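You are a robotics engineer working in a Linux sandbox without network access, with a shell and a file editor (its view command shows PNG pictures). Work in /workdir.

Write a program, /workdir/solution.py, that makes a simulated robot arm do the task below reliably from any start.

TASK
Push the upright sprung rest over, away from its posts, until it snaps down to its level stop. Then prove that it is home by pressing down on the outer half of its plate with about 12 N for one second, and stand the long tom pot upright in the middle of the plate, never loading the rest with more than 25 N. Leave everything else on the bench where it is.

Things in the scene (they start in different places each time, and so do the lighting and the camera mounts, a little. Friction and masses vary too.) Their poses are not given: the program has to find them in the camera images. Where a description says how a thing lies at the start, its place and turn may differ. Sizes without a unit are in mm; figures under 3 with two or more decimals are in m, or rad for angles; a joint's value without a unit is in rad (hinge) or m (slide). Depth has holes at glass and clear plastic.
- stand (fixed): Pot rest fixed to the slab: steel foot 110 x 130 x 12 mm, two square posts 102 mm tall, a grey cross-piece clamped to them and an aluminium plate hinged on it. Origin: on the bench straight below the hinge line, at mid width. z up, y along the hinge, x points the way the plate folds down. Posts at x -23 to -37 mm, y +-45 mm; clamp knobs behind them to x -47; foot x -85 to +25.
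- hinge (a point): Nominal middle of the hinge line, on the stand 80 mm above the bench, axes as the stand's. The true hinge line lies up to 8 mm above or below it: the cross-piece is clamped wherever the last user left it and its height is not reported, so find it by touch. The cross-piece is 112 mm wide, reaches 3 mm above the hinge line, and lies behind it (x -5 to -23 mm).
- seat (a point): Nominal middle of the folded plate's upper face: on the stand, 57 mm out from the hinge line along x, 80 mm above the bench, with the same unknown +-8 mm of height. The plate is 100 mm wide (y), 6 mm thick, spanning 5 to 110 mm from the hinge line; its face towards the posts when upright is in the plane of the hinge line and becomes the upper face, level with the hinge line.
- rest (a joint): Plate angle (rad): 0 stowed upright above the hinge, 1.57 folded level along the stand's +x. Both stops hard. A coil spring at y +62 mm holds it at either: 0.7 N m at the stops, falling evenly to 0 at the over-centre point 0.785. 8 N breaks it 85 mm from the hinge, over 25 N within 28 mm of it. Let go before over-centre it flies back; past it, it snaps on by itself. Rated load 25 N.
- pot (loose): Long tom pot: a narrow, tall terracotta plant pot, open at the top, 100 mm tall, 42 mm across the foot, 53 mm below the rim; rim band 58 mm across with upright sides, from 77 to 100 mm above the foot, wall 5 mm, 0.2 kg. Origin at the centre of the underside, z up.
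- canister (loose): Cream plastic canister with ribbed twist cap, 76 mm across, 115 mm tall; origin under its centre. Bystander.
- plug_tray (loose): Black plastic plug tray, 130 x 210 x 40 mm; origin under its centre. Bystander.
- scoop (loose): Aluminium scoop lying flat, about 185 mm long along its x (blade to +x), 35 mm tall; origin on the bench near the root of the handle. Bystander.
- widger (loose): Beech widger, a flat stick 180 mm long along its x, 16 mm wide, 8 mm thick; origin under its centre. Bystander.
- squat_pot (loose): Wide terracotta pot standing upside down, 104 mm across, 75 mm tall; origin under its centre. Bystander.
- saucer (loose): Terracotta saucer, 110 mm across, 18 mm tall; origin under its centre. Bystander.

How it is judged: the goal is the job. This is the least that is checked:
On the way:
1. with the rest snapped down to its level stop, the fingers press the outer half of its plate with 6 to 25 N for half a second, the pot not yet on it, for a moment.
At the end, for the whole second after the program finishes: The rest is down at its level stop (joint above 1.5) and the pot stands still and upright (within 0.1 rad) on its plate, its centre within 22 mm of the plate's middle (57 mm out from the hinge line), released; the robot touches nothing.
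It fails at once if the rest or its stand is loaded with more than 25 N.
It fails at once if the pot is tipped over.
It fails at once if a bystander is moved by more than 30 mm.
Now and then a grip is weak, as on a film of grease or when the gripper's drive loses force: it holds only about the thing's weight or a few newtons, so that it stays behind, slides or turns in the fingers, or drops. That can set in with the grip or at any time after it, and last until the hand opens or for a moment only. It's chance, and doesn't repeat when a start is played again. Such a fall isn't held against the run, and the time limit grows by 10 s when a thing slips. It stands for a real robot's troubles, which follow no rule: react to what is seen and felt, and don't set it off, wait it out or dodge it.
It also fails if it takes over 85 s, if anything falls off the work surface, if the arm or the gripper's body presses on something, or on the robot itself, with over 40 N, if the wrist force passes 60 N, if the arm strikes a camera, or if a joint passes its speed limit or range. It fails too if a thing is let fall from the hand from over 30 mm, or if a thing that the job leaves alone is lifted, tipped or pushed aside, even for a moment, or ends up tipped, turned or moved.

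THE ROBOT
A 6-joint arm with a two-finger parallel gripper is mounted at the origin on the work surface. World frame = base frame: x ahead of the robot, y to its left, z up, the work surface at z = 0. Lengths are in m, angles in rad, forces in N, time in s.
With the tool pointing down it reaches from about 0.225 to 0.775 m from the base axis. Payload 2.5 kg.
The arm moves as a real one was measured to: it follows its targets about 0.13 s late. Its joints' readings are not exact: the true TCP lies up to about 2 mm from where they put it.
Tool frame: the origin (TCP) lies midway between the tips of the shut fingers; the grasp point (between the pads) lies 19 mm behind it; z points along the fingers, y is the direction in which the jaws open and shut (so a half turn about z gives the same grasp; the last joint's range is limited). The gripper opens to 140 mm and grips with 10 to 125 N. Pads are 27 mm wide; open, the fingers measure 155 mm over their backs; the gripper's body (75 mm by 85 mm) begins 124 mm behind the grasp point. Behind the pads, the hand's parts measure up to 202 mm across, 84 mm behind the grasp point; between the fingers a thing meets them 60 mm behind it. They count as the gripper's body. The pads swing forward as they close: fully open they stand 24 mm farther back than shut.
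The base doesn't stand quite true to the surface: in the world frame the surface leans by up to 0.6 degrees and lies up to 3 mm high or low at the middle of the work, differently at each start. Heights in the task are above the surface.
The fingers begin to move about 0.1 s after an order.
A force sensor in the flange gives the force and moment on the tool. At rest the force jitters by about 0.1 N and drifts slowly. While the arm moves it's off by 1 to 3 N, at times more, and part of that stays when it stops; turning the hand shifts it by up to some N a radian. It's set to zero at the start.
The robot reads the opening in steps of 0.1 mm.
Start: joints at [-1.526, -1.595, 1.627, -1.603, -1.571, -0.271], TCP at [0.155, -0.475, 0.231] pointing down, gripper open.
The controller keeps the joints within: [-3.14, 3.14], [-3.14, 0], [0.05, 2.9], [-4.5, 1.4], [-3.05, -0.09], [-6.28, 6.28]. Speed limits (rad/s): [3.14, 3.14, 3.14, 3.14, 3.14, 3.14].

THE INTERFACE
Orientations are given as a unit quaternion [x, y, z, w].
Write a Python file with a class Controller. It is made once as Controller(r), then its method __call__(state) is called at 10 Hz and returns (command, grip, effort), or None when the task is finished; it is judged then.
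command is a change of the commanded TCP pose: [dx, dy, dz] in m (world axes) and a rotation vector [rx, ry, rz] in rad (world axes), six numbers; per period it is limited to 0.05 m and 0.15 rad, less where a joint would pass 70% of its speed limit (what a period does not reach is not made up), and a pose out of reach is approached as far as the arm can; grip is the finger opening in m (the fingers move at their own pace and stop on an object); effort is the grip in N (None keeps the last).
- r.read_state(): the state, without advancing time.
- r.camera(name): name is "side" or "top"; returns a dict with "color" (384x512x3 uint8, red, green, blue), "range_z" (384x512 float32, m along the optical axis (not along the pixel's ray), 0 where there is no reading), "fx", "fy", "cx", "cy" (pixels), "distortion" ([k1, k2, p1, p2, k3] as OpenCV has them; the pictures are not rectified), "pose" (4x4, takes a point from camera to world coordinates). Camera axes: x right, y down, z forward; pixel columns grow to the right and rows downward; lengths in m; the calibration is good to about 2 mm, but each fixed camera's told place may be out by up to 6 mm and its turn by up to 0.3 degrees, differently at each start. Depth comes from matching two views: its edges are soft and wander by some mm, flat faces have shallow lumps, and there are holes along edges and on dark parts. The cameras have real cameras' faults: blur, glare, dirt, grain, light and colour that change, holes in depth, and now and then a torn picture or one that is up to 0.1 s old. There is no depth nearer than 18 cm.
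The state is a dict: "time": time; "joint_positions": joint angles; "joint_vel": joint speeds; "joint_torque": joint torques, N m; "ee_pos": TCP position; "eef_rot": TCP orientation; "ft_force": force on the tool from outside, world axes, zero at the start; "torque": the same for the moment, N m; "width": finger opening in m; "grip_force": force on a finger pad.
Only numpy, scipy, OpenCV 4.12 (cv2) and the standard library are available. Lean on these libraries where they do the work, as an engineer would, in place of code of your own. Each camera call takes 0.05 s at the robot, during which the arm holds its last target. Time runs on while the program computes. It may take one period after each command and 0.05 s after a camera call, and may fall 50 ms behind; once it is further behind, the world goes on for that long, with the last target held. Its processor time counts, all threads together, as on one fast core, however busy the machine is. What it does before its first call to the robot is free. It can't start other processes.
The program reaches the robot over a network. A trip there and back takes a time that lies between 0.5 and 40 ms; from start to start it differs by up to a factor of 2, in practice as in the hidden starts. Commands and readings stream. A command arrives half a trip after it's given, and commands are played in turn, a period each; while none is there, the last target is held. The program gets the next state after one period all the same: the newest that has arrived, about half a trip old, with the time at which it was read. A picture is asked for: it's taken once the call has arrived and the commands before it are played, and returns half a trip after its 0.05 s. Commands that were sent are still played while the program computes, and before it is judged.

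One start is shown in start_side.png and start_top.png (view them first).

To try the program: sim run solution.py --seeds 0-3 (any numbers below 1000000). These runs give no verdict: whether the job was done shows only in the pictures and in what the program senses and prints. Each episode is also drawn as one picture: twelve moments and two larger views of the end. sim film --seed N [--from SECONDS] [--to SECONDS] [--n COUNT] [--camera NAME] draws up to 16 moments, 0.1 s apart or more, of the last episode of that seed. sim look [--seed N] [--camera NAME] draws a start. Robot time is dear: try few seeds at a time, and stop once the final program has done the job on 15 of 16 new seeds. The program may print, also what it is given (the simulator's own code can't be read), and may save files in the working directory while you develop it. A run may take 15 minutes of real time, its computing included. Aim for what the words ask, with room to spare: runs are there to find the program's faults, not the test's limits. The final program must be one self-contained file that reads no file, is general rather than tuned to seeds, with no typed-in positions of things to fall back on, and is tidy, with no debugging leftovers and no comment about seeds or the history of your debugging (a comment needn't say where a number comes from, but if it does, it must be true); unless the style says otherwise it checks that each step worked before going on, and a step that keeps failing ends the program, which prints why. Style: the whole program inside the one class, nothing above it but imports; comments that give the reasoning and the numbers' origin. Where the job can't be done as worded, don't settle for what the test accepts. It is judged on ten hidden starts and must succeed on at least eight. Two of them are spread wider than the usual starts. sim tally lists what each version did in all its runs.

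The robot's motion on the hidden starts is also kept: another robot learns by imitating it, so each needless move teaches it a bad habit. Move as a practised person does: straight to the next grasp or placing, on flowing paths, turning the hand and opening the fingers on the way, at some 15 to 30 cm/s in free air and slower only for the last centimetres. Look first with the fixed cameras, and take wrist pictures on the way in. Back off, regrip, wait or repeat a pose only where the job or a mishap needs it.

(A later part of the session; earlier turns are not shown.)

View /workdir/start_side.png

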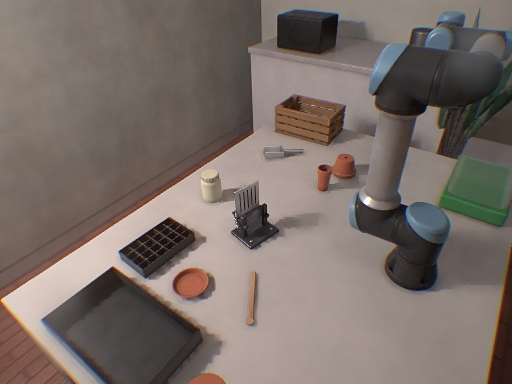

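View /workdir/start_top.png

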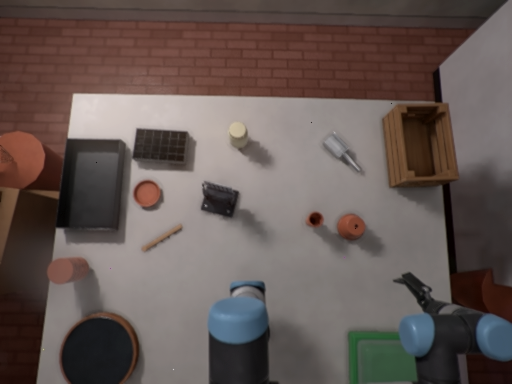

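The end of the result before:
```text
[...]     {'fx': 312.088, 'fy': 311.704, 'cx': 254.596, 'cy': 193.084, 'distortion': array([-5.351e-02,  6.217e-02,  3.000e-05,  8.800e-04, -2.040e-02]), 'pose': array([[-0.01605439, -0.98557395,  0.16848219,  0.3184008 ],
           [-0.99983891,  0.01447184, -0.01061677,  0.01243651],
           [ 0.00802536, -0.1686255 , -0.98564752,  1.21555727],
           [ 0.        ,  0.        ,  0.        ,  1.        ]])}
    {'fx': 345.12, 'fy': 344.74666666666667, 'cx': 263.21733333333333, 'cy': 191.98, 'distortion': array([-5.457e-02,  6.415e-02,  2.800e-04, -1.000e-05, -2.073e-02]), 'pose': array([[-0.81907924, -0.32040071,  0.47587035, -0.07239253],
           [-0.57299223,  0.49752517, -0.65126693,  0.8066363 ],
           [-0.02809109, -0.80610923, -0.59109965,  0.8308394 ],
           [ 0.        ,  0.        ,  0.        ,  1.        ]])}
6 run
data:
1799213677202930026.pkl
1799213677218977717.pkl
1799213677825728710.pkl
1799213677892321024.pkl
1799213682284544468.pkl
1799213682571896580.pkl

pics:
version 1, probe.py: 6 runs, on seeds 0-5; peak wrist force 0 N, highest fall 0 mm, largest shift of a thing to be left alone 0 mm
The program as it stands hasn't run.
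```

```bash
cd /workdir; cat > util.py <<'E'
import numpy as np, cv2, pickle, glob
def load(): return [pickle.load(open(f,'rb')) for f in sorted(glob.glob('data/*.pkl'))]
def cloud(c, z=None):
    z=c['range_z'] if z is None else z
    K=np.array([[c['fx'],0,c['cx']],[0,c['fy'],c['cy']],[0,0,1]])
    u,v=np.meshgrid(np.arange(512.),np.arange(384.))
    n=cv2.undistortPoints(np.stack([u,v],-1).reshape(-1,1,2),K,c['distortion']).reshape(384,512,2)
    p=np.dstack([n*z[...,None],z])
    return p@c['pose'][:3,:3].T+c['pose'][:3,3]
E
cat > v.py <<'E'
from util import *
D=load()
for n,sl in (('top',np.s_[90:300,100:400]),('side',np.s_[120:330,130:430])):
    rows=[]
    for d in D:
        c=d[n][0]; P=cloud(c)
        h=cv2.applyColorMap(np.clip((P[...,2]+.02)/.22*255,0,255).astype(np.uint8),cv2.COLORMAP_TURBO); h[c['range_z']==0]=0
        rows.append(np.hstack([c['color'][...,::-1][sl],h[sl]]))
    im=np.hstack([np.vstack(rows[:3]),np.vstack(rows[3:])])
    cv2.imwrite(n+'.png',cv2.resize(im,None,fx=1.6,fy=1.6,interpolation=cv2.INTER_CUBIC))
E
python3 v.py
```

View /workdir/top.png

View /workdir/side.png

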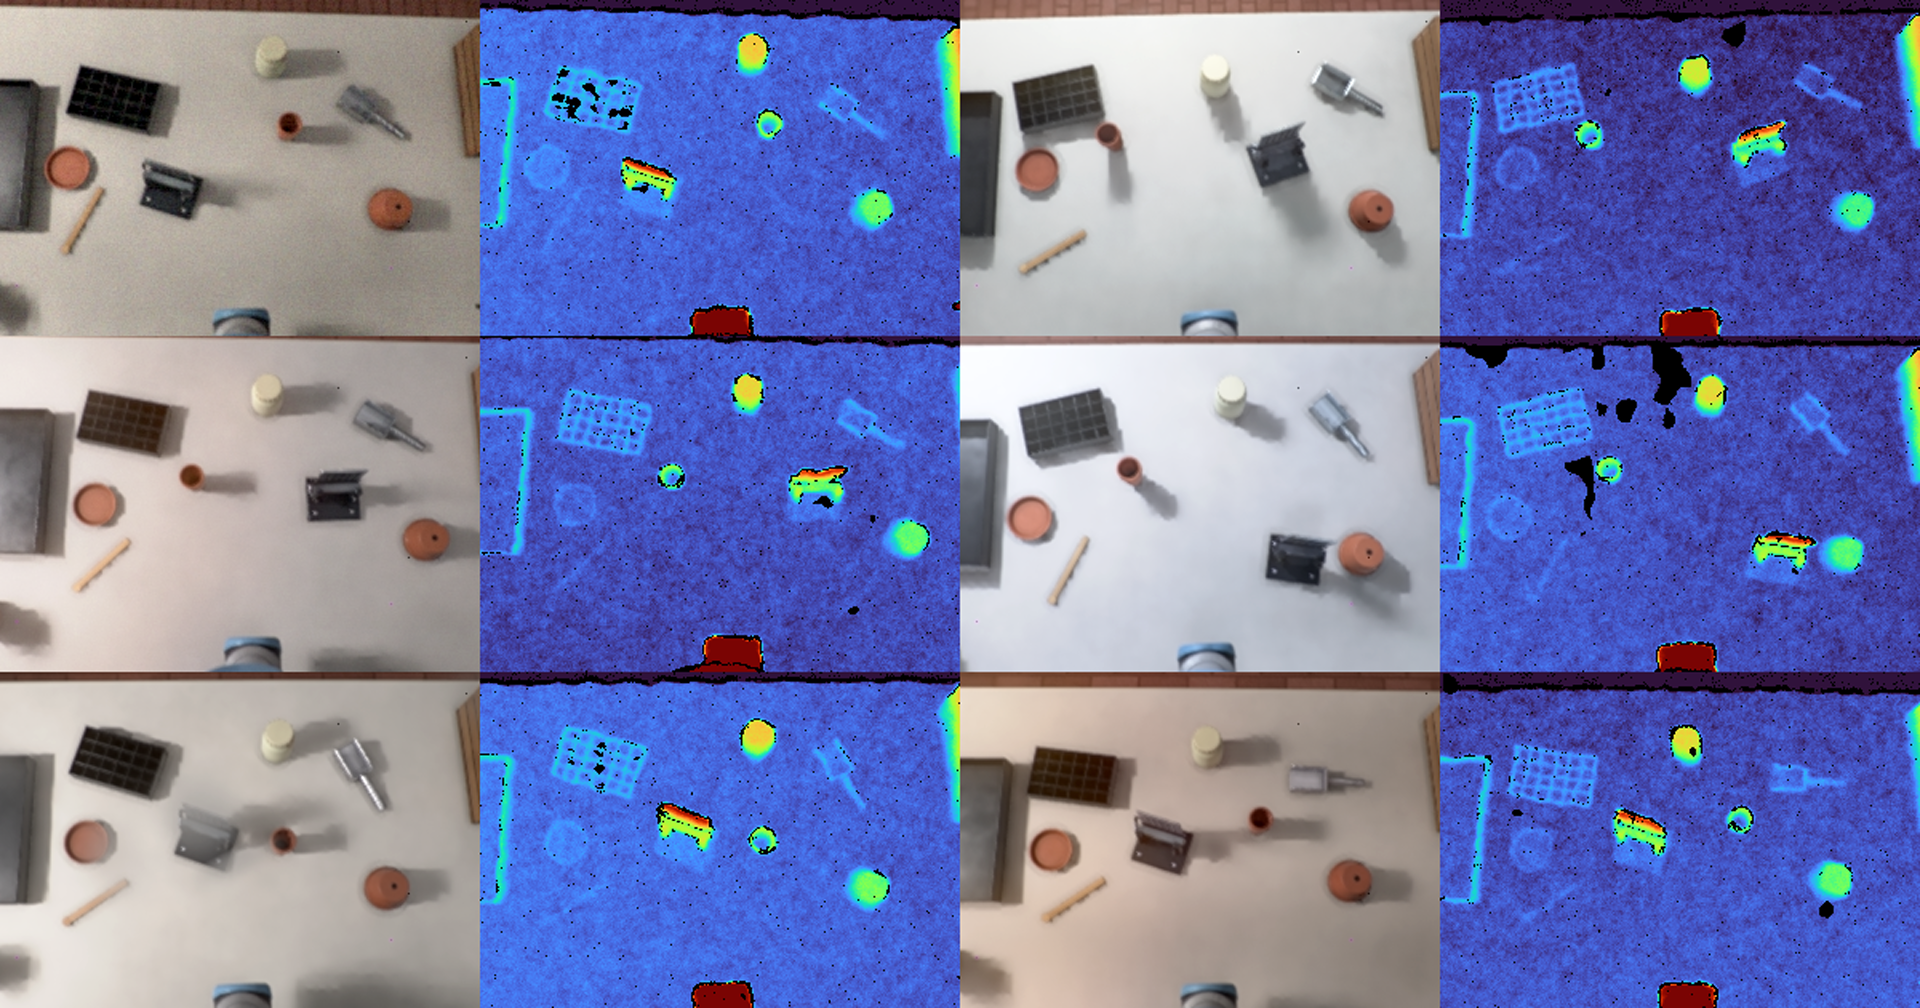

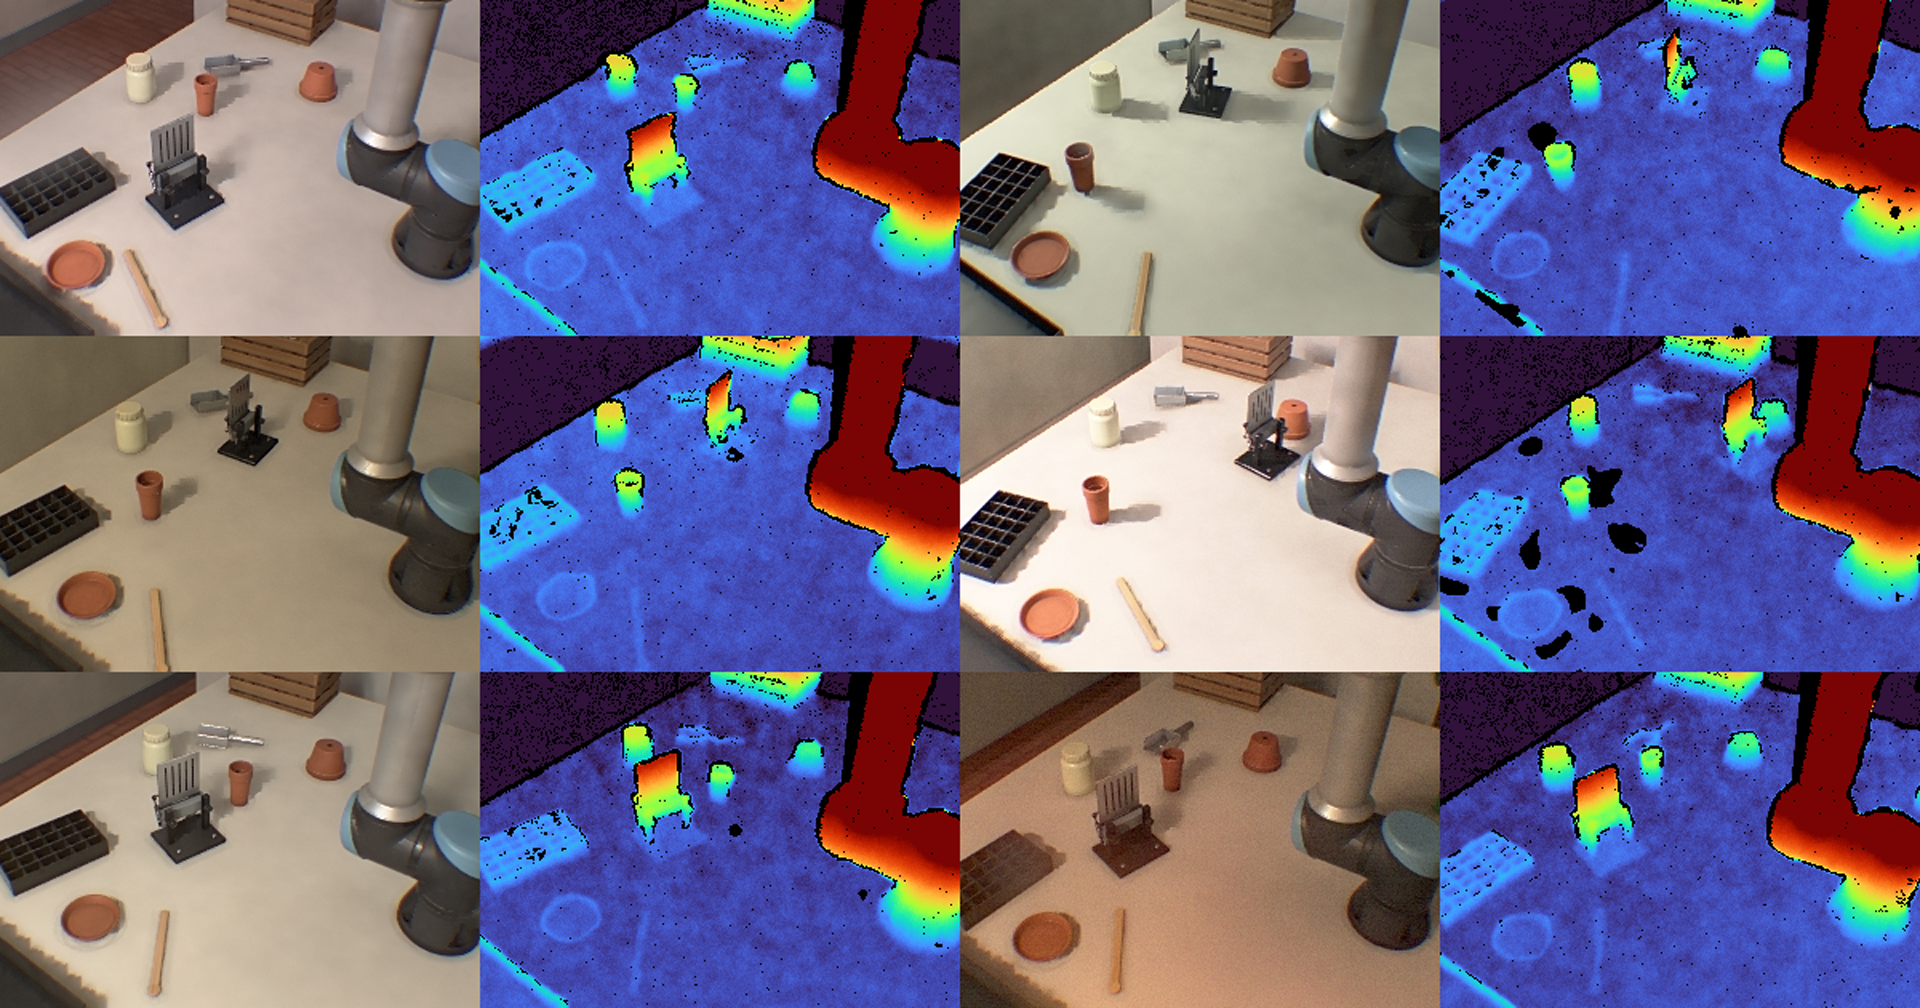

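```bash
cd /workdir; cat > v2.py <<'E'
from util import *
D=load()
rows=[]
for d in D:
    row=[]
    c=d['top'][0]; P=cloud(c); m=(P[...,2]>.15)&(P[...,2]<.22)&(P[...,0]>.3)&(P[...,0]<.75)&(abs(P[...,1])<.4)&(c['range_z']>0)
    p=np.median(P[m],0); print(p); p[2]=.09
    for n in ('top','side'):
        c=d[n][0]; q=np.linalg.inv(c['pose'])@np.r_[p,1]; u=int(q[0]/q[2]*c['fx']+c['cx']); v=int(q[1]/q[2]*c['fy']+c['cy'])
        R=32 if n=='top' else 45
        sl=np.s_[v-R:v+R,u-R:u+R]
        col=np.mean([k['color'] for k in d[n]],0).astype(np.uint8)[...,::-1]
        P=cloud(c)
        h=cv2.applyColorMap(np.clip((P[...,2]+.02)/.22*255,0,255).astype(np.uint8),cv2.COLORMAP_TURBO); h[c['range_z']==0]=0
        row+=[cv2.resize(col[sl],(330,330),interpolation=cv2.INTER_CUBIC),cv2.resize(h[sl],(330,330),interpolation=cv2.INTER_NEAREST)]
    rows.append(np.hstack(row))
cv2.imwrite('z.png',np.vstack(rows))
for d in D:
    for n in ('top','side'):
        z=np.array([k['range_z'] for k in d[n]]); P=cloud(d[n][0]); m=(z>0).all(0)&(abs(P[...,2])<.02)&(P[...,0]>.2)&(P[...,0]<.75)&(abs(P[...,1])<.4)
        A=np.c_[P[m][:,0]-.5,P[m][:,1],np.ones(m.sum())]; co=np.linalg.lstsq(A,P[m][:,2],rcond=None)[0]
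        print(n,co.round(4),(A@co-P[m][:,2]).std().round(4),np.median(z.std(0,ddof=1)[m]).round(4))
E
python3 v2.py
```

View /workdir/z.png

```text
[0.50041976 0.17334276 0.17092164]
[ 0.55666917 -0.18508068  0.16323043]
[0.55646954 0.08640745 0.17500979]
[ 0.58041416 -0.1505117   0.158441  ]
[ 0.41487826 -0.21371064  0.17190882]
[0.54726221 0.11863849 0.16450679]
top [0.0068 0.0078 0.005 ] 0.0041 0.003
side [0.0126 0.01   0.0009] 0.0041 0.0029
top [0.0133 0.0009 0.0003] 0.0045 0.0031
side [ 0.0155 -0.0011  0.0028] 0.0035 0.0028
top [0.0005 0.0069 0.0074] 0.0039 0.0029
side [ 0.0056  0.0081 -0.0043] 0.005 0.0027
top [-0.004   0.0048 -0.0055] 0.0051 0.003
side [-0.0068 -0.0011 -0.0013] 0.004 0.0029
top [ 0.0013  0.009  -0.0003] 0.0047 0.003
side [ 0.0027  0.0103 -0.0024] 0.0047 0.0029
top [-0.0015  0.0005  0.001 ] 0.0049 0.0031
side [ 0.0061  0.0048 -0.0023] 0.0055 0.0027
```

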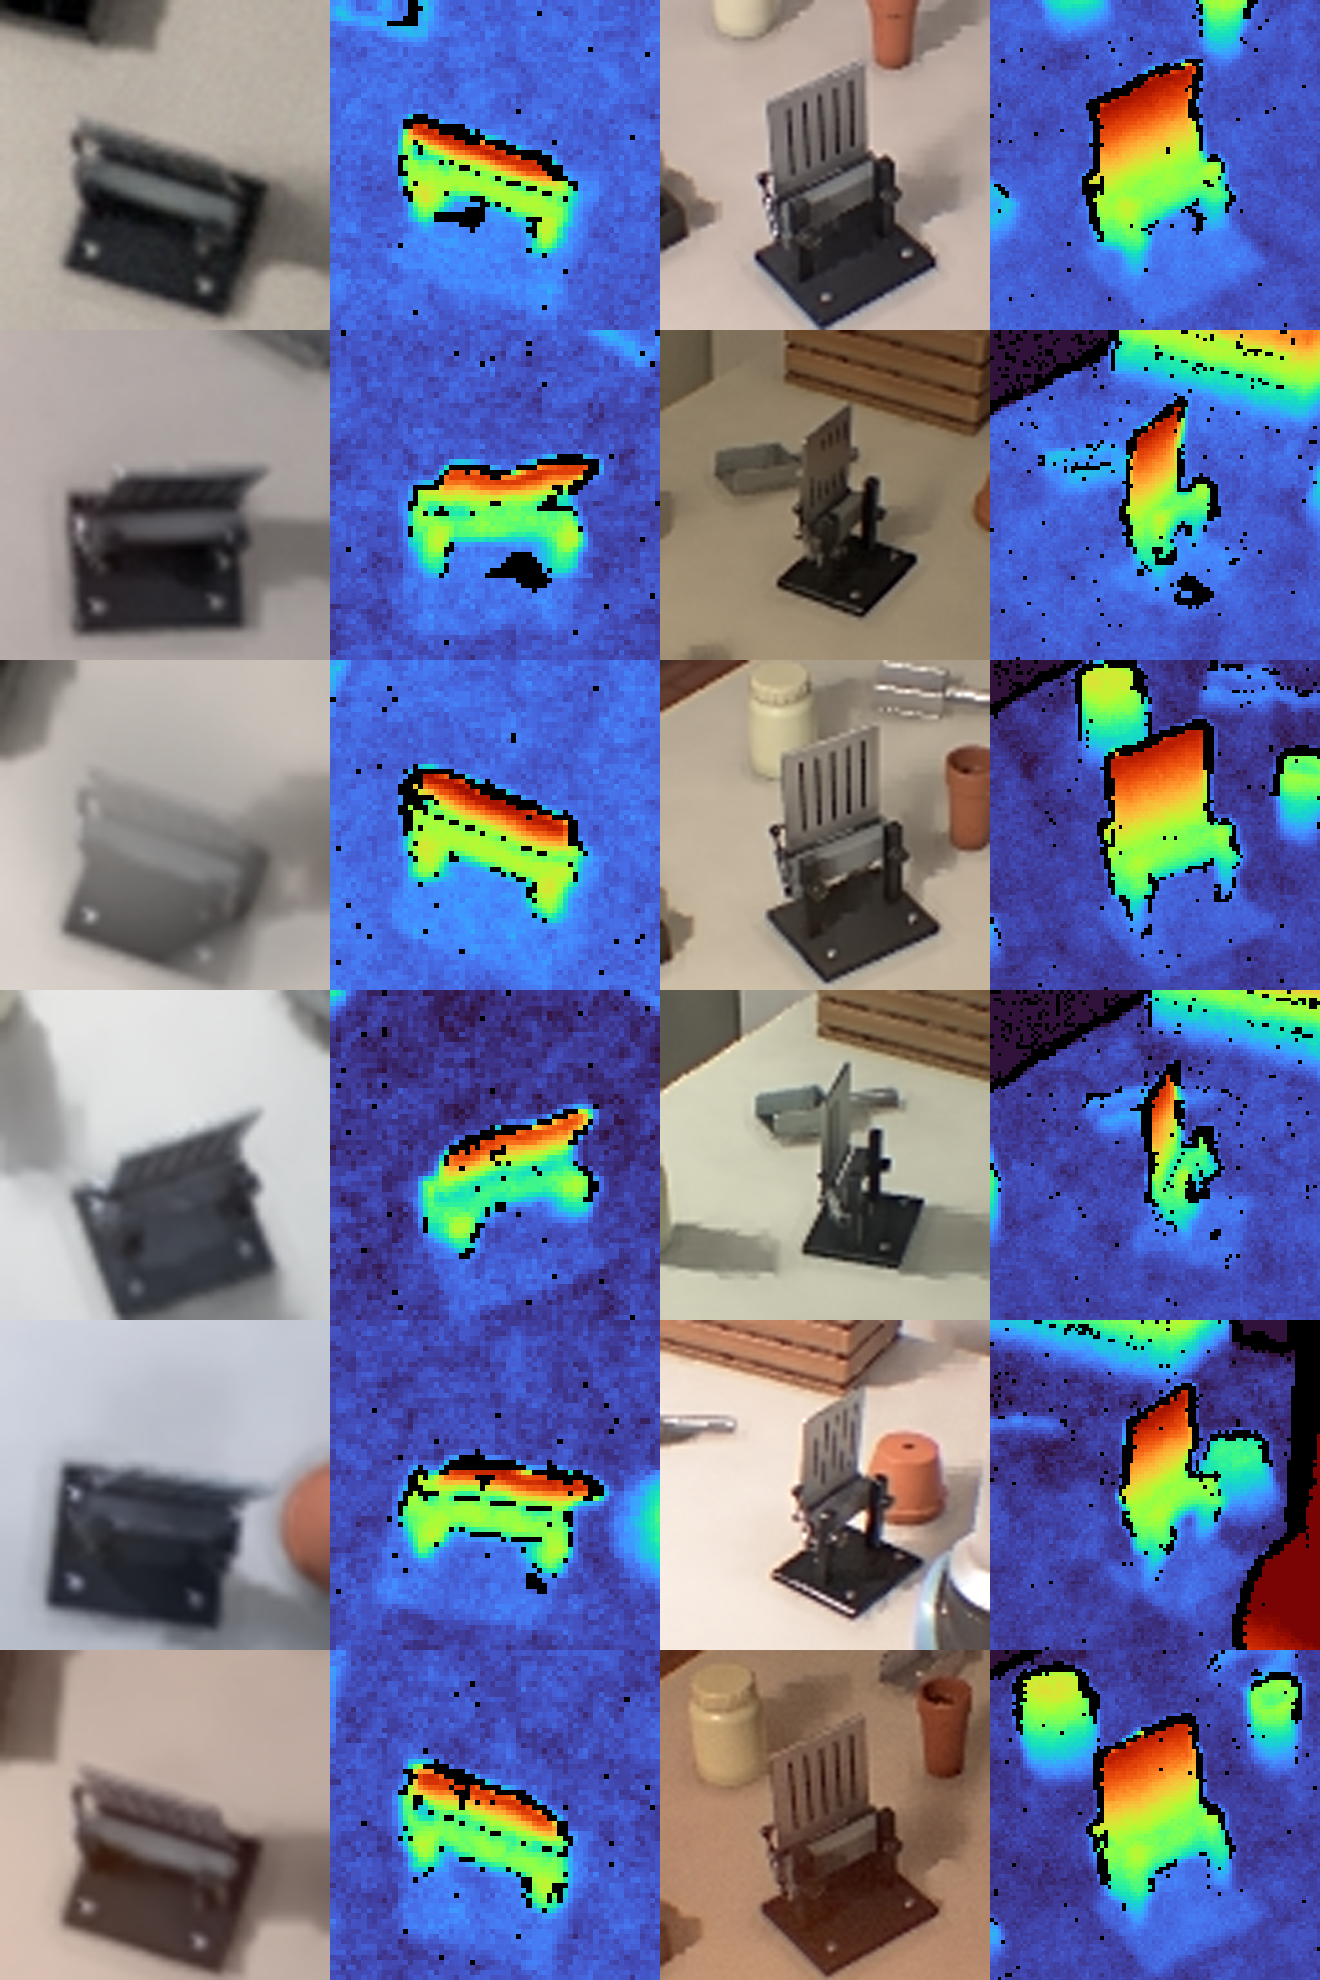

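```bash
cd /workdir; cat > per.py <<'E'
from util import *
from scipy import ndimage, optimize
import time
def view(fr):
    c=fr[0]
    z=np.sort(np.array([f['range_z'] for f in fr[:3]]),0)[1]
    P=cloud(c,z); ok=(z>0)&(P[...,0]>.15)&(P[...,0]<.85)&(abs(P[...,1])<.55)
    p=P[ok]; b=p[abs(p[:,2])<.025][::5]; A=np.c_[b[:,:2],np.ones(len(b))]; k=np.ones(len(b),bool)
    for t in (.012,.008,.008):
        co=np.linalg.lstsq(A[k],b[k,2],rcond=None)[0]; k=abs(A@co-b[:,2])<t
    p[:,2]-=p[:,:2]@co[:2]+co[2]
    return p,co,c['color'][ok].astype(float)
def boxes(h):
    return np.array([[0,.006,-.05,.05,h+.005,h+.11],[-.023,-.005,-.056,.056,h-.02,h+.003],[-.037,-.023,.038,.052,0,.102],[-.037,-.023,-.052,-.038,0,.102],[-.085,.025,-.065,.065,0,.012]])
def sd(q,p):
    c,s=np.cos(q[2]),np.sin(q[2]); d=p[:,:2]-q[:2]
    l=np.c_[c*d[:,0]+s*d[:,1],-s*d[:,0]+c*d[:,1],p[:,2]]
    B=boxes(q[3]); e=np.maximum(B[:,::2]-l[:,None],l[:,None]-B[:,1::2])
    return (np.linalg.norm(np.maximum(e,0),axis=2)+np.minimum(e.max(2),0)).min(1)
def psd(q,p):
    r=np.hypot(*(p[:,:2]-q[:2]).T); z=p[:,2]
    R=np.where(z>.077,.029,.021+.0055*z/.077)-.0025
    return np.hypot(r-R,np.maximum(z-.0975,0))-.0025
def proj(c,co,p):
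    p=p.copy(); p[:,2]+=p[:,:2]@co[:2]+co[2]
    T=np.linalg.inv(c['pose']);K=np.array([[c['fx'],0,c['cx']],[0,c['fy'],c['cy']],[0,0,1]])
    return cv2.projectPoints(p@T[:3,:3].T+T[:3,3],np.zeros(3),np.zeros(3),K,c['distortion'])[0][:,0]
if __name__=='__main__':
  rows=[]
  for d in load():
    V={n:view(d[n]) for n in('top','side')}
    p=V['top'][0]; m=p[(p[:,2]>.14)&(p[:,2]<.21)&(p[:,0]>.3)&(abs(p[:,1])<.4)]
    c0=np.median(m[:,:2],0); v=np.linalg.svd(m[:,:2]-c0,full_matrices=False)[2][1]; v*=np.sign(v[0])
    col=V['top'][2]; m=p[(p[:,2]>.085)&(p[:,2]<.11)&(col[:,0]>1.5*col[:,1])&(np.hypot(*(p[:,:2]-c0).T)>.1)&(abs(p[:,1])<.3)&(p[:,0]>.3)]; p0=np.median(m[:,:2],0)
    row=[]
    for n in V:
        p,co,_=V[n]; k=p[(np.hypot(*(p[:,:2]-c0).T)<.08)&(p[:,2]>.04)&(p[:,2]<.22)]
        t=time.time();r=optimize.least_squares(sd,[*c0,np.arctan2(v[1],v[0]),.08],args=(k,),loss='cauchy',f_scale=.004,x_scale=[1,1,15,1]); q=r.x
        k2=p[(np.hypot(*(p[:,:2]-p0).T)<.045)&(p[:,2]>.025)&(p[:,2]<.12)]
        r2=optimize.least_squares(psd,p0,args=(k2,),loss='cauchy',f_scale=.004)
        print(n,(q*[1e3,1e3,57.3,1e3]).round(1),len(k),np.median(abs(r.fun)).round(4),(r2.x*1e3).round(1),len(k2),np.median(abs(r2.fun)).round(4),round(time.time()-t,3))
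        c=d[n][0]; S=7; im=cv2.resize(c['color'][...,::-1],None,fx=S,fy=S,interpolation=cv2.INTER_CUBIC)
        R=np.array([[np.cos(q[2]),-np.sin(q[2]),0],[np.sin(q[2]),np.cos(q[2]),0],[0,0,1]])
        for b in boxes(q[3])[[0,4]]:
            P=np.array([[b[i],b[2+j],b[4+l]] for i in(0,1) for j in(0,1) for l in(0,1)])@R.T+[q[0],q[1],0]
            u=((proj(c,co,P)+.5)*S).astype(int)
            for i in range(8):
                for j in(1,2,4):
                    if i&j: cv2.line(im,tuple(u[i]),tuple(u[i-j]),(0,255,0))
        a=np.linspace(0,6.28,30)
        for rr,z in((.029,.1),(.021,0)):
            u=((proj(c,co,np.c_[r2.x[0]+rr*np.cos(a),r2.x[1]+rr*np.sin(a),z+0*a])+.5)*S).astype(np.int32); cv2.polylines(im,[u],1,(0,255,0))
        for ce,w in(([*q[:2],.09],200),([*r2.x,.05],110)):
            u=(proj(c,co,np.array([ce]))[0]*S).astype(int); row.append(im[u[1]-(160 if n=='top' else 190):u[1]+(200 if n=='top' else 170),u[0]-w:u[0]+w])
    rows.append(np.hstack(row)); print()
  cv2.imwrite('z.png',np.vstack(rows))
E
python3 per.py
```

View /workdir/z.png

```text
top [500.1 177.5 -14.4  81.1] 427 0.002 [625.2 -98.2] 190 0.0014 0.025
side [500.5 183.2 -15.2  80.6] 1185 0.0016 [625.6 -89.6] 235 0.0015 0.048

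top [ 557.2 -182.6    3.9   71.9] 465 0.0017 [557.4 155.7] 148 0.0013 0.025
side [ 552.5 -181.1    4.6   75.3] 489 0.0018 [556.5 160.2] 328 0.0014 0.029

top [555.7  86.9 -21.2  83.6] 491 0.0016 [515.4 -82. ] 143 0.0013 0.02
side [550.   85.1 -18.8  85.7] 1091 0.0017 [508.3 -85.8] 137 0.0017 0.048

top [ 577.7 -152.3   16.3   69.7] 470 0.0018 [599.3 245.9] 174 0.0013 0.031
side [ 580.5 -161.6   18.4   72. ] 363 0.002 [598.6 237.5] 249 0.0013 0.03

top [ 410.7 -211.7   -8.8   85.7] 435 0.0018 [587.8 182.6] 174 0.0016 0.023
side [ 411.7 -213.9   -7.1   90. ] 688 0.0018 [592.4 183.5] 297 0.0015 0.054

top [544.6 123.5 -17.1  76.7] 476 0.002 [ 568.4 -106.6] 139 0.0013 0.024
side [546.7 124.1 -15.4  79.9] 1118 0.0016 [ 572.8 -109.2] 231 0.0016 0.046
```

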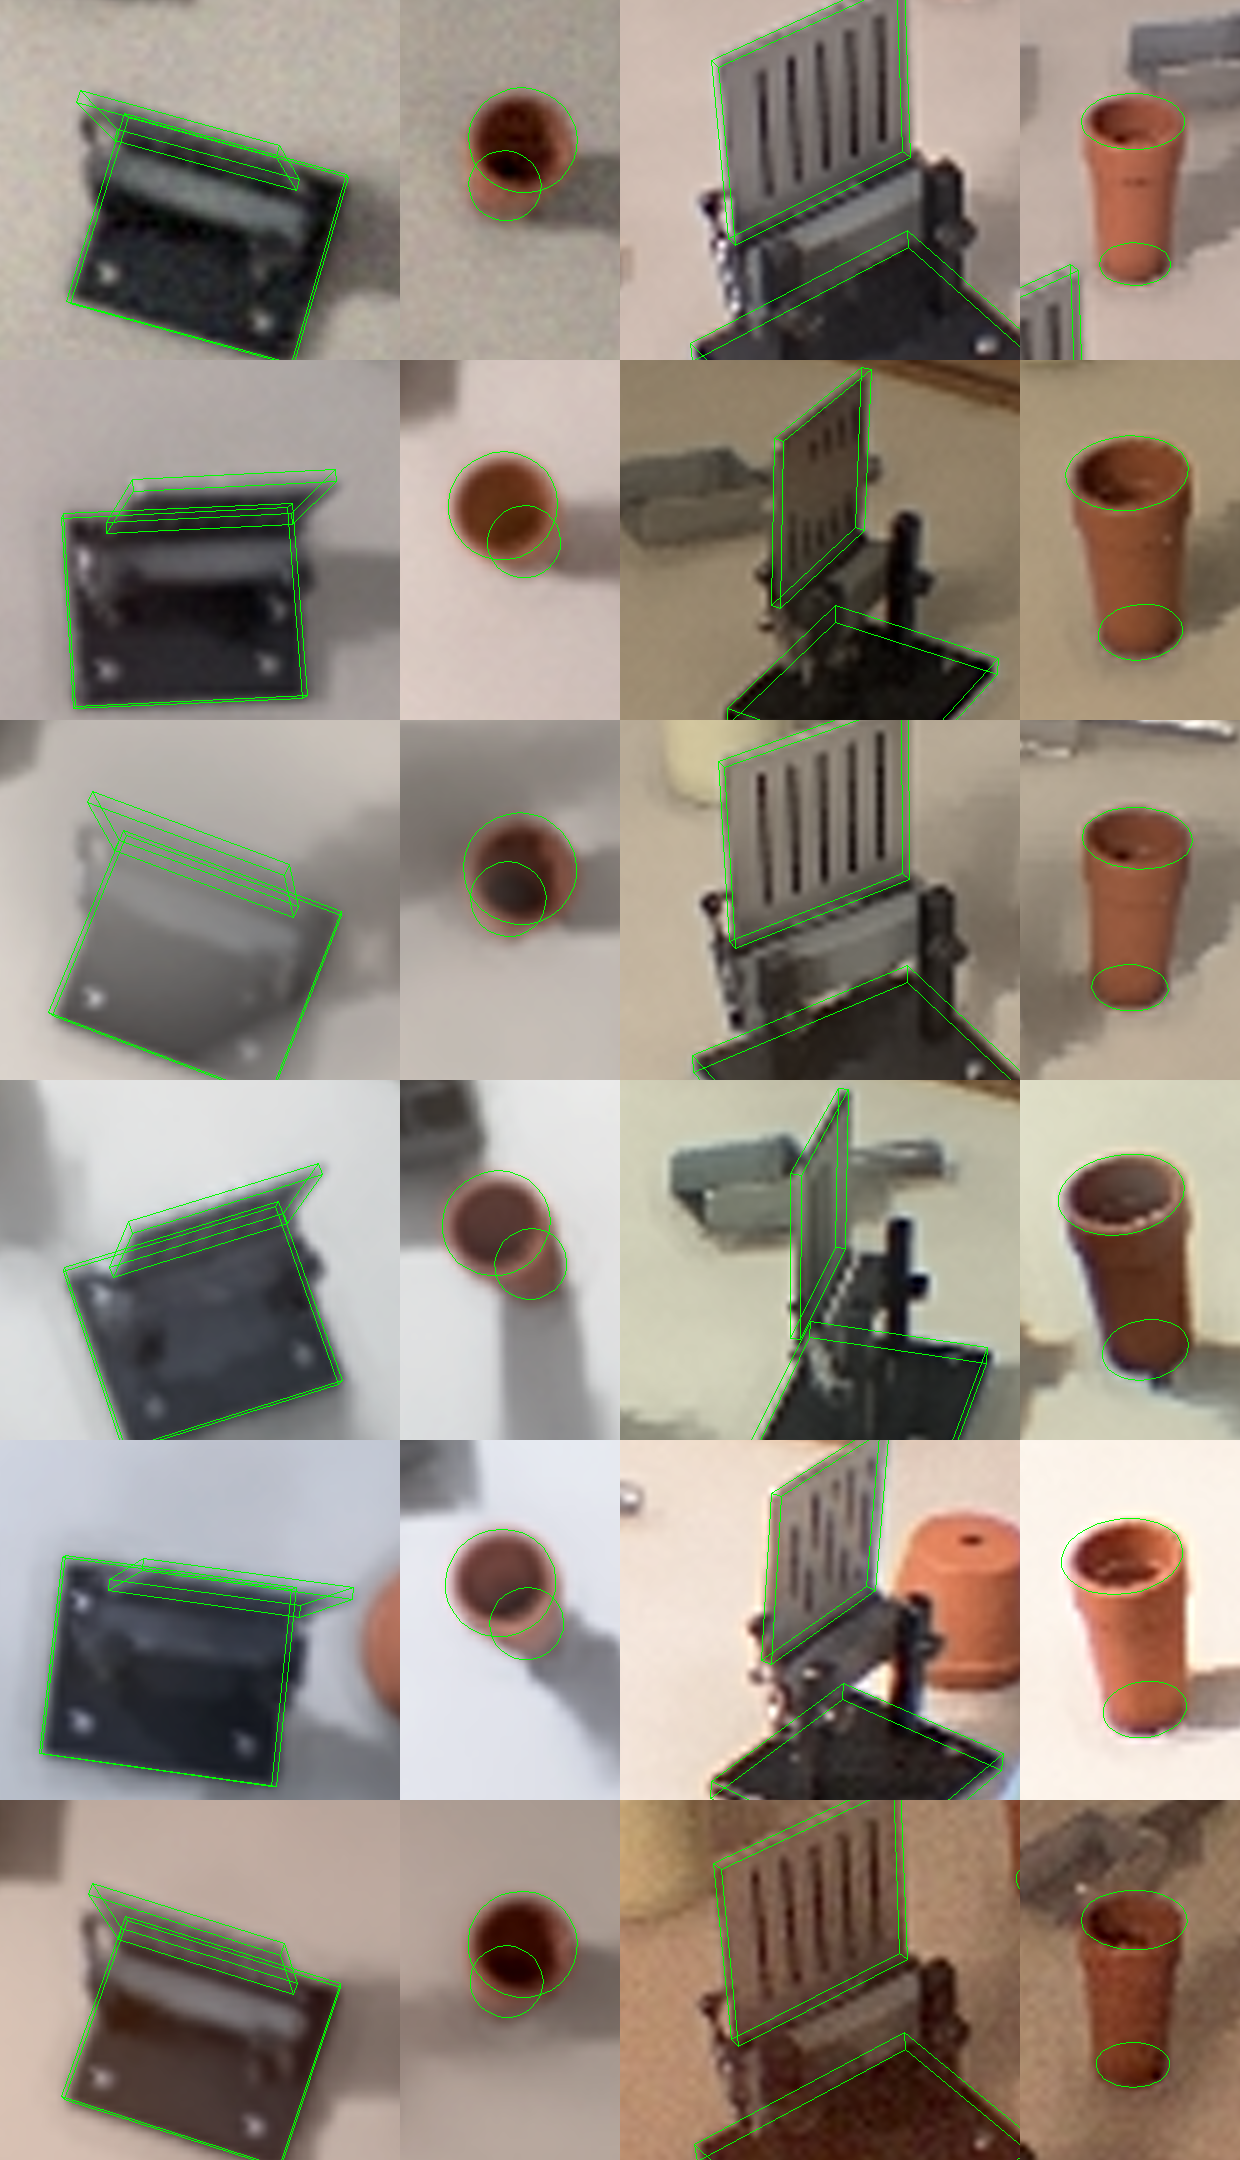

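```bash
cd /workdir; cat > solution.py <<'E'
import cv2
import numpy as np
from scipy import ndimage, optimize
from scipy.spatial.transform import Rotation


class Controller:
    """Folds the sprung rest, proves it with a 12 N press and stands the long tom on it.

    The job is a generator that yields one command a period. Lengths are in m; a "height"
    is measured from the bench, a "z" in the robot's frame.
    """

    class Failure(Exception):
        """A step that did not work; the message says why."""

    DT = 0.1
    UP = np.array([0.0, 0.0, 1.0])

    # From the task's description.
    HINGE_HEIGHT = 0.080
    PLATE_LENGTH = 0.110
    SEAT_X = 0.057
    POT_HEIGHT = 0.100
    RIM_WIDTH = 0.058
    HALF_PAD = 0.0135
    PRESS_FORCE = 12.0

    CRUISE = 0.28
    ACCELERATION = 0.7
    PUSH_RADIUS = 0.088
    PRESS_X = 0.082
    GRASP_HEIGHT = 0.060
    OPENING = 0.100
    EFFORT = 25.0
    CREEP = 0.003

    def __init__(self, r):
        self.r = r
        self.state = None
        self.job = self._job()

    def __call__(self, state):
        self.state = state
        try:
            return next(self.job, None)
        except self.Failure as why:
            print("Stopped:", why)
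            return None

    # ------------------------------------------------------------------ the job

    def _job(self):
        self.position = np.array(self.state["ee_pos"])
        self.rotation = Rotation.from_quat(self.state["eef_rot"])
        self.grip = self.state["width"]
        self._survey()
        yield from self._fold()
        yield from self._press()
        yield from self._pick()
        yield from self._place()

    def _fold(self):
        h, radius = self.hinge, self.PUSH_RADIUS
        self.grip = 0.0
        above = self._on_stand(-0.085, h + self.PLATE_LENGTH + 0.03)
        route = [(above, self.CRUISE),
                 (self._on_stand(-0.060, h + radius), 0.2),
                 (self._on_stand(-0.028, h + radius), 0.15),
                 (self._on_stand(-0.010, h + radius), 0.04)]
        for a in np.arange(0.2, 1.4, 0.2):
            x = (self.PRESS_X + self.HALF_PAD) * np.sin(a) - self.HALF_PAD
            route.append((self._on_stand(x, h + radius * np.cos(a)), 0.08))
        route.append((self._on_stand(self.PRESS_X, h + 0.010), 0.05))
        for _ in self._move(route, self.stand_yaw):
            yield _

    def _press(self):
        for _ in range(3):
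            yield self._step()
        zero = self.state["ft_force"][2]
        while self.state["ft_force"][2] - zero < 2:
            yield self._step(-self.UP * self.CREEP * self.DT)
        for _ in range(6):
            yield self._step()
        for _ in range(25):
            yield self._step(-self.UP * np.clip((12 - self.state["ft_force"][2] + zero) * 1e-5, -2e-4, 2e-4))
        self.plate_z = self.state["ee_pos"][2]
        print("plate z", self.plate_z, "seen", self._on_stand(self.PRESS_X, self.hinge)[2])

    def _pick(self):
        grasp = self._on_bench(self.pot, self.GRASP_HEIGHT)
        top = grasp[2] + 0.095
        route = [(np.r_[self.position[:2], top], self.CRUISE),
                 (np.r_[grasp[:2], top], self.CRUISE), (grasp, 0.15)]
        for k, c in enumerate(self._move(route, self.stand_yaw)):
            if k == 2:
                self.grip = self.OPENING
            yield c
        self.grip = 0.0
        for _ in range(12):
            yield self._step()

    def _place(self):
        seat = np.r_[self._on_stand(self.SEAT_X, 0)[:2], self.plate_z + self.GRASP_HEIGHT]
        top = seat[2] + 0.06
        route = [(np.r_[self.position[:2], top], self.CRUISE),
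                 (np.r_[seat[:2], top], self.CRUISE), (seat + 0.008 * self.UP, 0.1)]
        yield from self._move(route)
        for _ in range(3):
            yield self._step()
        zero = self.state["ft_force"][2]
        while self.state["ft_force"][2] - zero < 2 and self.position[2] > seat[2] - 0.01:
            yield self._step(-self.UP * self.CREEP * self.DT)
        print("set down", self.state["ee_pos"][2] - seat[2])
        for _ in range(4):
            yield self._step()
        self.grip = self.OPENING
        for _ in range(8):
            yield self._step()
        yield from self._move([(self.position + 0.08 * self.UP, 0.2)])

    # ------------------------------------------------------------------ motion

    def _step(self, shift=(0.0, 0.0, 0.0), turn=(0.0, 0.0, 0.0)):
        """One period's command; keeps count of the commanded pose."""
        self.position = self.position + shift
        self.rotation = Rotation.from_rotvec(turn) * self.rotation
        return np.r_[shift, turn], self.grip, self.EFFORT

    def _move(self, route, yaw=None, blend=0.05):
        """Commands that flow along `route`, a list of (corner, speed on the way to it)."""
        corners = [self.position] + [corner for corner, _ in route]
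        points, limits = [corners[0]], [0.0]
        for i, (corner, speed) in enumerate(route, 1):
            entry, curve = corner, []
            if i < len(route):
                legs = np.array([corners[i - 1], corners[i + 1]]) - corner
                lengths = np.linalg.norm(legs, axis=1, keepdims=True) + 1e-9
                entry, leave = corner + legs / lengths * np.minimum(blend, lengths / 2)
                u = np.linspace(0, 1, 21)[1:, None]
                curve = (1 - u) ** 2 * entry + 2 * u * (1 - u) * corner + u ** 2 * leave
                curve_limits = [speed] * 10 + [route[i][1]] * 10
            if np.linalg.norm(entry - points[-1]) > 1e-6:
                points += list(np.linspace(points[-1], entry, 41)[1:])
                limits += [speed] * 40
            if len(curve):
                points += list(curve)
                limits += curve_limits
        if len(points) == 1:
            return
        points, v = np.array(points), np.array(limits)
        ds = np.linalg.norm(np.diff(points, axis=0), axis=1) + 1e-12
        heading = np.diff(points, axis=0) / ds[:, None]
        bend = np.linalg.norm(np.diff(heading, axis=0), axis=1) / ((ds[1:] + ds[:-1]) / 2)
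        v[1:-1] = np.minimum(v[1:-1], np.sqrt(1.5 * self.ACCELERATION / (bend + 1e-9)))
        v[-1] = 0.0
        for i in range(len(ds)):
            v[i + 1] = min(v[i + 1], np.sqrt(v[i] ** 2 + 2 * self.ACCELERATION * ds[i]))
        for i in reversed(range(len(ds))):
            v[i] = min(v[i], np.sqrt(v[i + 1] ** 2 + 2 * self.ACCELERATION * ds[i]))
        times = np.r_[0, np.cumsum(2 * ds / (v[1:] + v[:-1]))]
        n = int(np.ceil(times[-1] / self.DT))
        turn = np.zeros(3)
        if yaw is not None:
            down = Rotation.from_euler("xz", [np.pi, yaw])
            turn = (down * self.rotation.inv()).as_rotvec()
        turning = max(int(0.55 * n), int(np.ceil(np.linalg.norm(turn) / 0.08)), 1)
        shares = np.diff((1 - np.cos(np.linspace(0, np.pi, turning + 1))) / 2)
        for k in range(max(n, turning if turn.any() else 0)):
            goal = [np.interp(times[-1] * (k + 1) / n, times, axis) for axis in points.T]
            yield self._step(goal - self.position, turn * (shares[k] if k < turning else 0.0))

    def _on_bench(self, xy, height):
        return np.r_[xy, self.bench @ np.r_[xy, 1.0] + height]

    def _on_stand(self, x, height):
        ahead = np.array([np.cos(self.stand_yaw), np.sin(self.stand_yaw)])
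        return self._on_bench(self.stand + x * ahead, height)

    # ------------------------------------------------------------------ seeing

    def _survey(self):
        views = [self._view(name) for name in ("top", "side")]
        self.bench = np.mean([v["bench"] for v in views], axis=0)
        fit = self._find_stand(views)
        self.stand, self.stand_yaw, self.hinge = fit[:2], fit[2], fit[3]
        self.pot = self._find_pot(views)
        print("stand", fit, "pot", self.pot, "bench", self.bench)

    def _view(self, name):
        shots = [self.r.camera(name) for _ in range(3)]
        cam = shots[0]
        depth = np.sort([s["range_z"] for s in shots], axis=0)[1]
        rows, cols = np.nonzero(depth > 0)
        matrix = np.array([[cam["fx"], 0, cam["cx"]], [0, cam["fy"], cam["cy"]], [0, 0, 1]])
        pixels = np.c_[cols, rows].astype(np.float32)[:, None]
        rays = cv2.undistortPoints(pixels, matrix, np.asarray(cam["distortion"]))[:, 0]
        points = np.c_[rays, np.ones(len(rays))] * depth[rows, cols, None]
        points = points @ cam["pose"][:3, :3].T + cam["pose"][:3, 3]
        reach = np.hypot(points[:, 0], points[:, 1])
        keep = (reach > 0.2) & (reach < 0.85) & (points[:, 0] > 0.1) & (points[:, 2] > -0.03)
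        points, colour = points[keep], cam["color"][rows[keep], cols[keep]] + 5.0
        low = points[points[:, 2] < 0.025][::5]
        design, flat = np.c_[low[:, :2], np.ones(len(low))], np.ones(len(low), bool)
        for band in (0.012, 0.008, 0.008):
            bench = np.linalg.lstsq(design[flat], low[flat, 2], rcond=None)[0]
            flat = abs(design @ bench - low[:, 2]) < band
        points[:, 2] -= points[:, :2] @ bench[:2] + bench[2]
        redness = colour[:, 0] / colour[:, 1]
        red = redness > 1.25 * np.median(redness[abs(points[:, 2]) < 0.005])
        raised = points[:, 2] > 0.02
        return {"points": points[raised], "red": red[raised], "bench": bench}

    @staticmethod
    def _clusters(points, least):
        if len(points) == 0:
            return []
        cells = ((points[:, :2] - points[:, :2].min(0)) / 0.01).astype(int)
        grid = np.zeros(cells.max(0) + 1, bool)
        grid[tuple(cells.T)] = True
        labels = ndimage.label(grid, np.ones((3, 3)))[0][tuple(cells.T)]
        return [points[labels == k] for k in np.flatnonzero(np.bincount(labels) >= least)]

    @staticmethod
    def _near(points, xy, radius, low, high):
        close = np.linalg.norm(points[:, :2] - xy[:2], axis=1) < radius
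        return points[close & (points[:, 2] > low) & (points[:, 2] < high)]

    @staticmethod
    def _stand_distance(pose, points):
        x, y, yaw, h = pose
        boxes = np.array([[0.0, 0.006, -0.050, 0.050, h + 0.005, h + 0.110],
                          [-0.023, -0.005, -0.056, 0.056, h - 0.020, h + 0.003],
                          [-0.037, -0.023, 0.038, 0.052, 0.0, 0.102],
                          [-0.037, -0.023, -0.052, -0.038, 0.0, 0.102]])
        c, s = np.cos(yaw), np.sin(yaw)
        local = ((points - [x, y, 0]) @ [[c, -s, 0], [s, c, 0], [0, 0, 1]])[:, None]
        out = np.maximum(boxes[:, ::2] - local, local - boxes[:, 1::2])
        return (np.linalg.norm(np.maximum(out, 0), axis=2) + np.minimum(out.max(2), 0)).min(1)

    @staticmethod
    def _pot_distance(xy, points):
        height = points[:, 2]
        wall = np.where(height > 0.077, 0.029, 0.021 + 0.0055 * height / 0.077) - 0.0025
        across = np.linalg.norm(points[:, :2] - xy, axis=1) - wall
        return np.hypot(across, np.maximum(height - 0.0975, 0)) - 0.0025

    @staticmethod
    def _fit(distance, guess, points):
        fit = optimize.least_squares(distance, guess, args=(points,), loss="cauchy", f_scale=0.004,
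                                     x_scale="jac", ftol=1e-4, max_nfev=25)
        return fit.x, np.mean(abs(fit.fun) < 0.005)

    def _find_stand(self, views):
        cloud = np.vstack([v["points"] for v in views])
        guesses = []
        for blob in self._clusters(cloud[(cloud[:, 2] > 0.135) & (cloud[:, 2] < 0.205)], 40):
            centre = np.median(blob[:, :2], axis=0)
            spread, axes = np.linalg.eigh(np.cov(blob[:, :2].T))
            if not 0.018 < np.sqrt(spread[1]) < 0.045:
                continue
            around = self._near(cloud, centre, 0.08, 0.04, 0.30)
            for ahead in (axes[:, 0], -axes[:, 0]):
                pose = np.r_[centre, np.arctan2(ahead[1], ahead[0]), self.HINGE_HEIGHT]
                guesses.append((np.mean(abs(self._stand_distance(pose, around)) < 0.008), pose))
        for _, guess in sorted(guesses, key=lambda g: -g[0])[:3]:
            fits = []
            for view in views:
                points = self._near(view["points"], guess, 0.08, 0.04, 0.22)
                if len(points) > 100:
                    pose, share = self._fit(self._stand_distance, guess, points)
                    print("stand fit", _, pose, share, len(points))
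                    if share > 0.6:
                        fits.append(pose)
            if fits:
                return np.mean(fits, axis=0)
        return None

    def _find_pot(self, views):
        cloud = np.vstack([v["points"][v["red"]] for v in views])
        found = []
        for blob in self._clusters(cloud[(cloud[:, 2] > 0.086) & (cloud[:, 2] < 0.11)], 15):
            guess, fits = blob[:, :2].mean(0), []
            for view in views:
                points = self._near(view["points"], guess, 0.048, 0.025, 0.14)
                if len(points) > 50:
                    xy, share = self._fit(self._pot_distance, guess, points)
                    print("pot fit", xy, share, len(points), len(blob))
                    if share > 0.7:
                        fits.append(np.r_[xy, share])
            if fits:
                found.append(np.array(fits))
        return max(found, key=lambda f: f[:, 2].sum())[:, :2].mean(0) if found else None
E
cat > wrap.txt <<'E'

import pickle as _p, time as _t
_Base=Controller
class Controller(_Base):
    def __init__(s,r):
        class R:
            def __getattr__(_,k): return getattr(r,k)
            def camera(_,n):
                c=r.camera(n); s.pics.append((len(s.log),n,c)); return c
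        s.log=[]; s.pics=[]; s.fn='logs/%d.pkl'%_t.time_ns()
        super().__init__(R())
    def __call__(s,st):
        out=super().__call__(st)
        g=s.job; names=[]
        while g is not None and getattr(g,'gi_frame',None): names.append(g.gi_code.co_name); g=g.gi_yieldfrom
        s.log.append(dict(st,cmd=s.position.copy(),grip=s.grip,ph='/'.join(names[1:])))
        if out is None or len(s.log)%20==0: _p.dump(s.log,open(s.fn,'wb'))
        if out is None: print(s.fn); _p.dump(s.pics,open(s.fn.replace('logs','shots'),'wb'))
        if len(s.log)==1: print(s.fn)
        return out
E
cat > show.py <<'E'
import pickle,sys,numpy as np
L=pickle.load(open(sys.argv[1],'rb')); a,b=(float(x) for x in sys.argv[2:4]) if len(sys.argv)>2 else (0,99)
f=lambda v,p:' '.join(p%x for x in v)
for l in L:
    if a<=l['time']<=b: print('%5.2f'%l['time'],f(l['ee_pos']*1e3,'%6.1f'),'cz%7.2f z%7.2f'%(l['cmd'][2]*1e3,l['ee_pos'][2]*1e3),'F',f(l['ft_force'],'%5.1f'),'w%5.1f g%4.1f'%(l['width']*1e3,l['grip_force']),l['ph'])
E
cat > off.py <<'E'
from util import *
import time, solution
for d in load():
    class R:
        i=0
        def camera(s,n): s.i+=1; return d[n][s.i%4]
    c=solution.Controller(R()); t=time.process_time(); c._survey(); print(time.process_time()-t)
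E
mkdir -p logs shots; OMP_NUM_THREADS=1 python3 off.py
```

```text
stand fit 0.9359452736318408 [ 0.50056297  0.17768639 -0.24742567  0.0800815 ] 0.8356807511737089 426
stand fit 0.9359452736318408 [ 0.50061844  0.18333508 -0.26421364  0.08015688] 0.9086294416243654 1182
pot fit [0.22869327 0.63782227] 0.2608695652173913 644 83
pot fit [0.24565751 0.62006036] 0.01652892561983471 363 83
pot fit [ 0.59828297 -0.57665958] 0.37292161520190026 421 153
pot fit [ 0.59755186 -0.56709955] 0.4109947643979058 382 153
pot fit [ 0.62439262 -0.09698357] 0.8491620111731844 179 61
pot fit [ 0.62572821 -0.08950008] 0.8978723404255319 235 61
stand [ 0.5005907   0.18051074 -0.25581965  0.08011919] pot [ 0.62506042 -0.09324182] bench [ 0.00754138  0.0096602  -0.00117554]
0.13364083100000007
stand fit 0.8916929547844374 [ 0.5570431  -0.1824641   0.07936137  0.07211186] 0.875 464
stand fit 0.8916929547844374 [ 0.55245509 -0.18100457  0.07975468  0.07520968] 0.8418891170431212 487
pot fit [0.22360705 0.63407427] 0.3110367892976589 598 77
pot fit [0.24275986 0.61888049] 0.0 392 77
pot fit [0.55708349 0.15510937] 0.8695652173913043 161 103
pot fit [0.55501258 0.15867286] 0.8833819241982507 343 103
pot fit [ 0.59691345 -0.5802233 ] 0.34894613583138173 427 124
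pot fit [ 0.59213455 -0.57619473] 0.43896103896103894 385 124
stand [ 0.5547491  -0.18173433  0.07955803  0.07366077] pot [0.55604804 0.15689112] bench [ 0.01247437  0.0001217  -0.00485337]
0.11165189899999994
stand fit 0.9475679090334808 [ 0.55572243  0.08678262 -0.37181989  0.08343994] 0.9065040650406504 492
stand fit 0.9475679090334808 [ 0.5499211   0.08512257 -0.32836504  0.08525159] 0.925756186984418 1091
pot fit [0.23020808 0.63867079] 0.291866028708134 627 71
pot fit [0.2511707  0.61334898] 0.014652014652014652 273 71
pot fit [ 0.51484131 -0.08328205] 0.8888888888888888 153 71
pot fit [ 0.50893939 -0.08354868] 0.9003831417624522 261 71
pot fit [ 0.5968729  -0.57408244] 0.33537832310838445 489 179
pot fit [ 0.59518909 -0.57918496] 0.45231607629427795 367 179
stand [ 0.55282176  0.0859526  -0.35009247  0.08434577] pot [ 0.51189035 -0.08341537] bench [-0.00044505  0.00882286  0.0008966 ]
0.12972266600000004
stand fit 0.9034981905910736 [ 0.57718557 -0.15271366  0.28149763  0.06896273] 0.902127659574468 470
stand fit 0.9034981905910736 [ 0.5815531  -0.16087135  0.30642091  0.08137234] 0.8384401114206128 359
pot fit [0.21657403 0.64791785] 0.2762345679012346 648 94
pot fit [0.22257609 0.64977172] 0.0 385 94
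pot fit [ 0.59049503 -0.56805548] 0.32666666666666666 450 169
pot fit [ 0.59095926 -0.58053898] 0.4305177111716621 367 169
pot fit [0.59852426 0.24650041] 0.8795811518324608 191 102
pot fit [0.59845894 0.23682447] 0.8937329700272479 367 102
stand [ 0.57936934 -0.1567925   0.29395927  0.07516753] pot [0.5984916  0.24166244] bench [-0.00840395  0.00303369  0.00029337]
0.12052162300000002
stand fit 0.8772241992882562 [ 0.41074347 -0.21191026 -0.15546293  0.08568293] 0.8431818181818181 440
stand fit 0.8772241992882562 [ 0.41242085 -0.21426821 -0.14385639  0.09006738] 0.902046783625731 684
pot fit [0.22737787 0.63528483] 0.26766917293233083 665 103
pot fit [0.23379468 0.61530099] 0.004310344827586207 232 103
pot fit [0.58827647 0.18463488] 0.8288770053475936 187 79
pot fit [0.59159413 0.18408998] 0.8785046728971962 321 79
pot fit [ 0.59714217 -0.57376137] 0.2926829268292683 492 138
pot fit [ 0.59721566 -0.57843395] 0.4507042253521127 355 138
stand [ 0.41158216 -0.21308924 -0.14965966  0.08787516] pot [0.5899353  0.18436243] bench [ 0.0025491   0.01222643 -0.0029977 ]
0.12377090299999993
stand fit 0.9465408805031447 [ 0.54453563  0.12386959 -0.28861717  0.07800309] 0.864693446088795 473
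stand fit 0.9465408805031447 [ 0.54677553  0.12417344 -0.26768937  0.07932098] 0.9221128021486124 1117
pot fit [0.22506699 0.63595885] 0.2781569965870307 586 87
pot fit [0.54050633 0.16348643] 0.37777777777777777 225 41
pot fit [0.53834842 0.15977422] 0.49490835030549896 491 41
pot fit [ 0.56852341 -0.1068633 ] 0.8525641025641025 156 72
pot fit [ 0.57281239 -0.10883134] 0.8506224066390041 241 72
pot fit [ 0.58819821 -0.57539812] 0.30327868852459017 488 34
pot fit [ 0.59790874 -0.57976132] 0.4293785310734463 354 34
stand [ 0.54565558  0.12402151 -0.27815327  0.07866204] pot [ 0.5706679  -0.10784732] bench [-0.00571939  0.00093255  0.00082095]
0.12027739100000012
```

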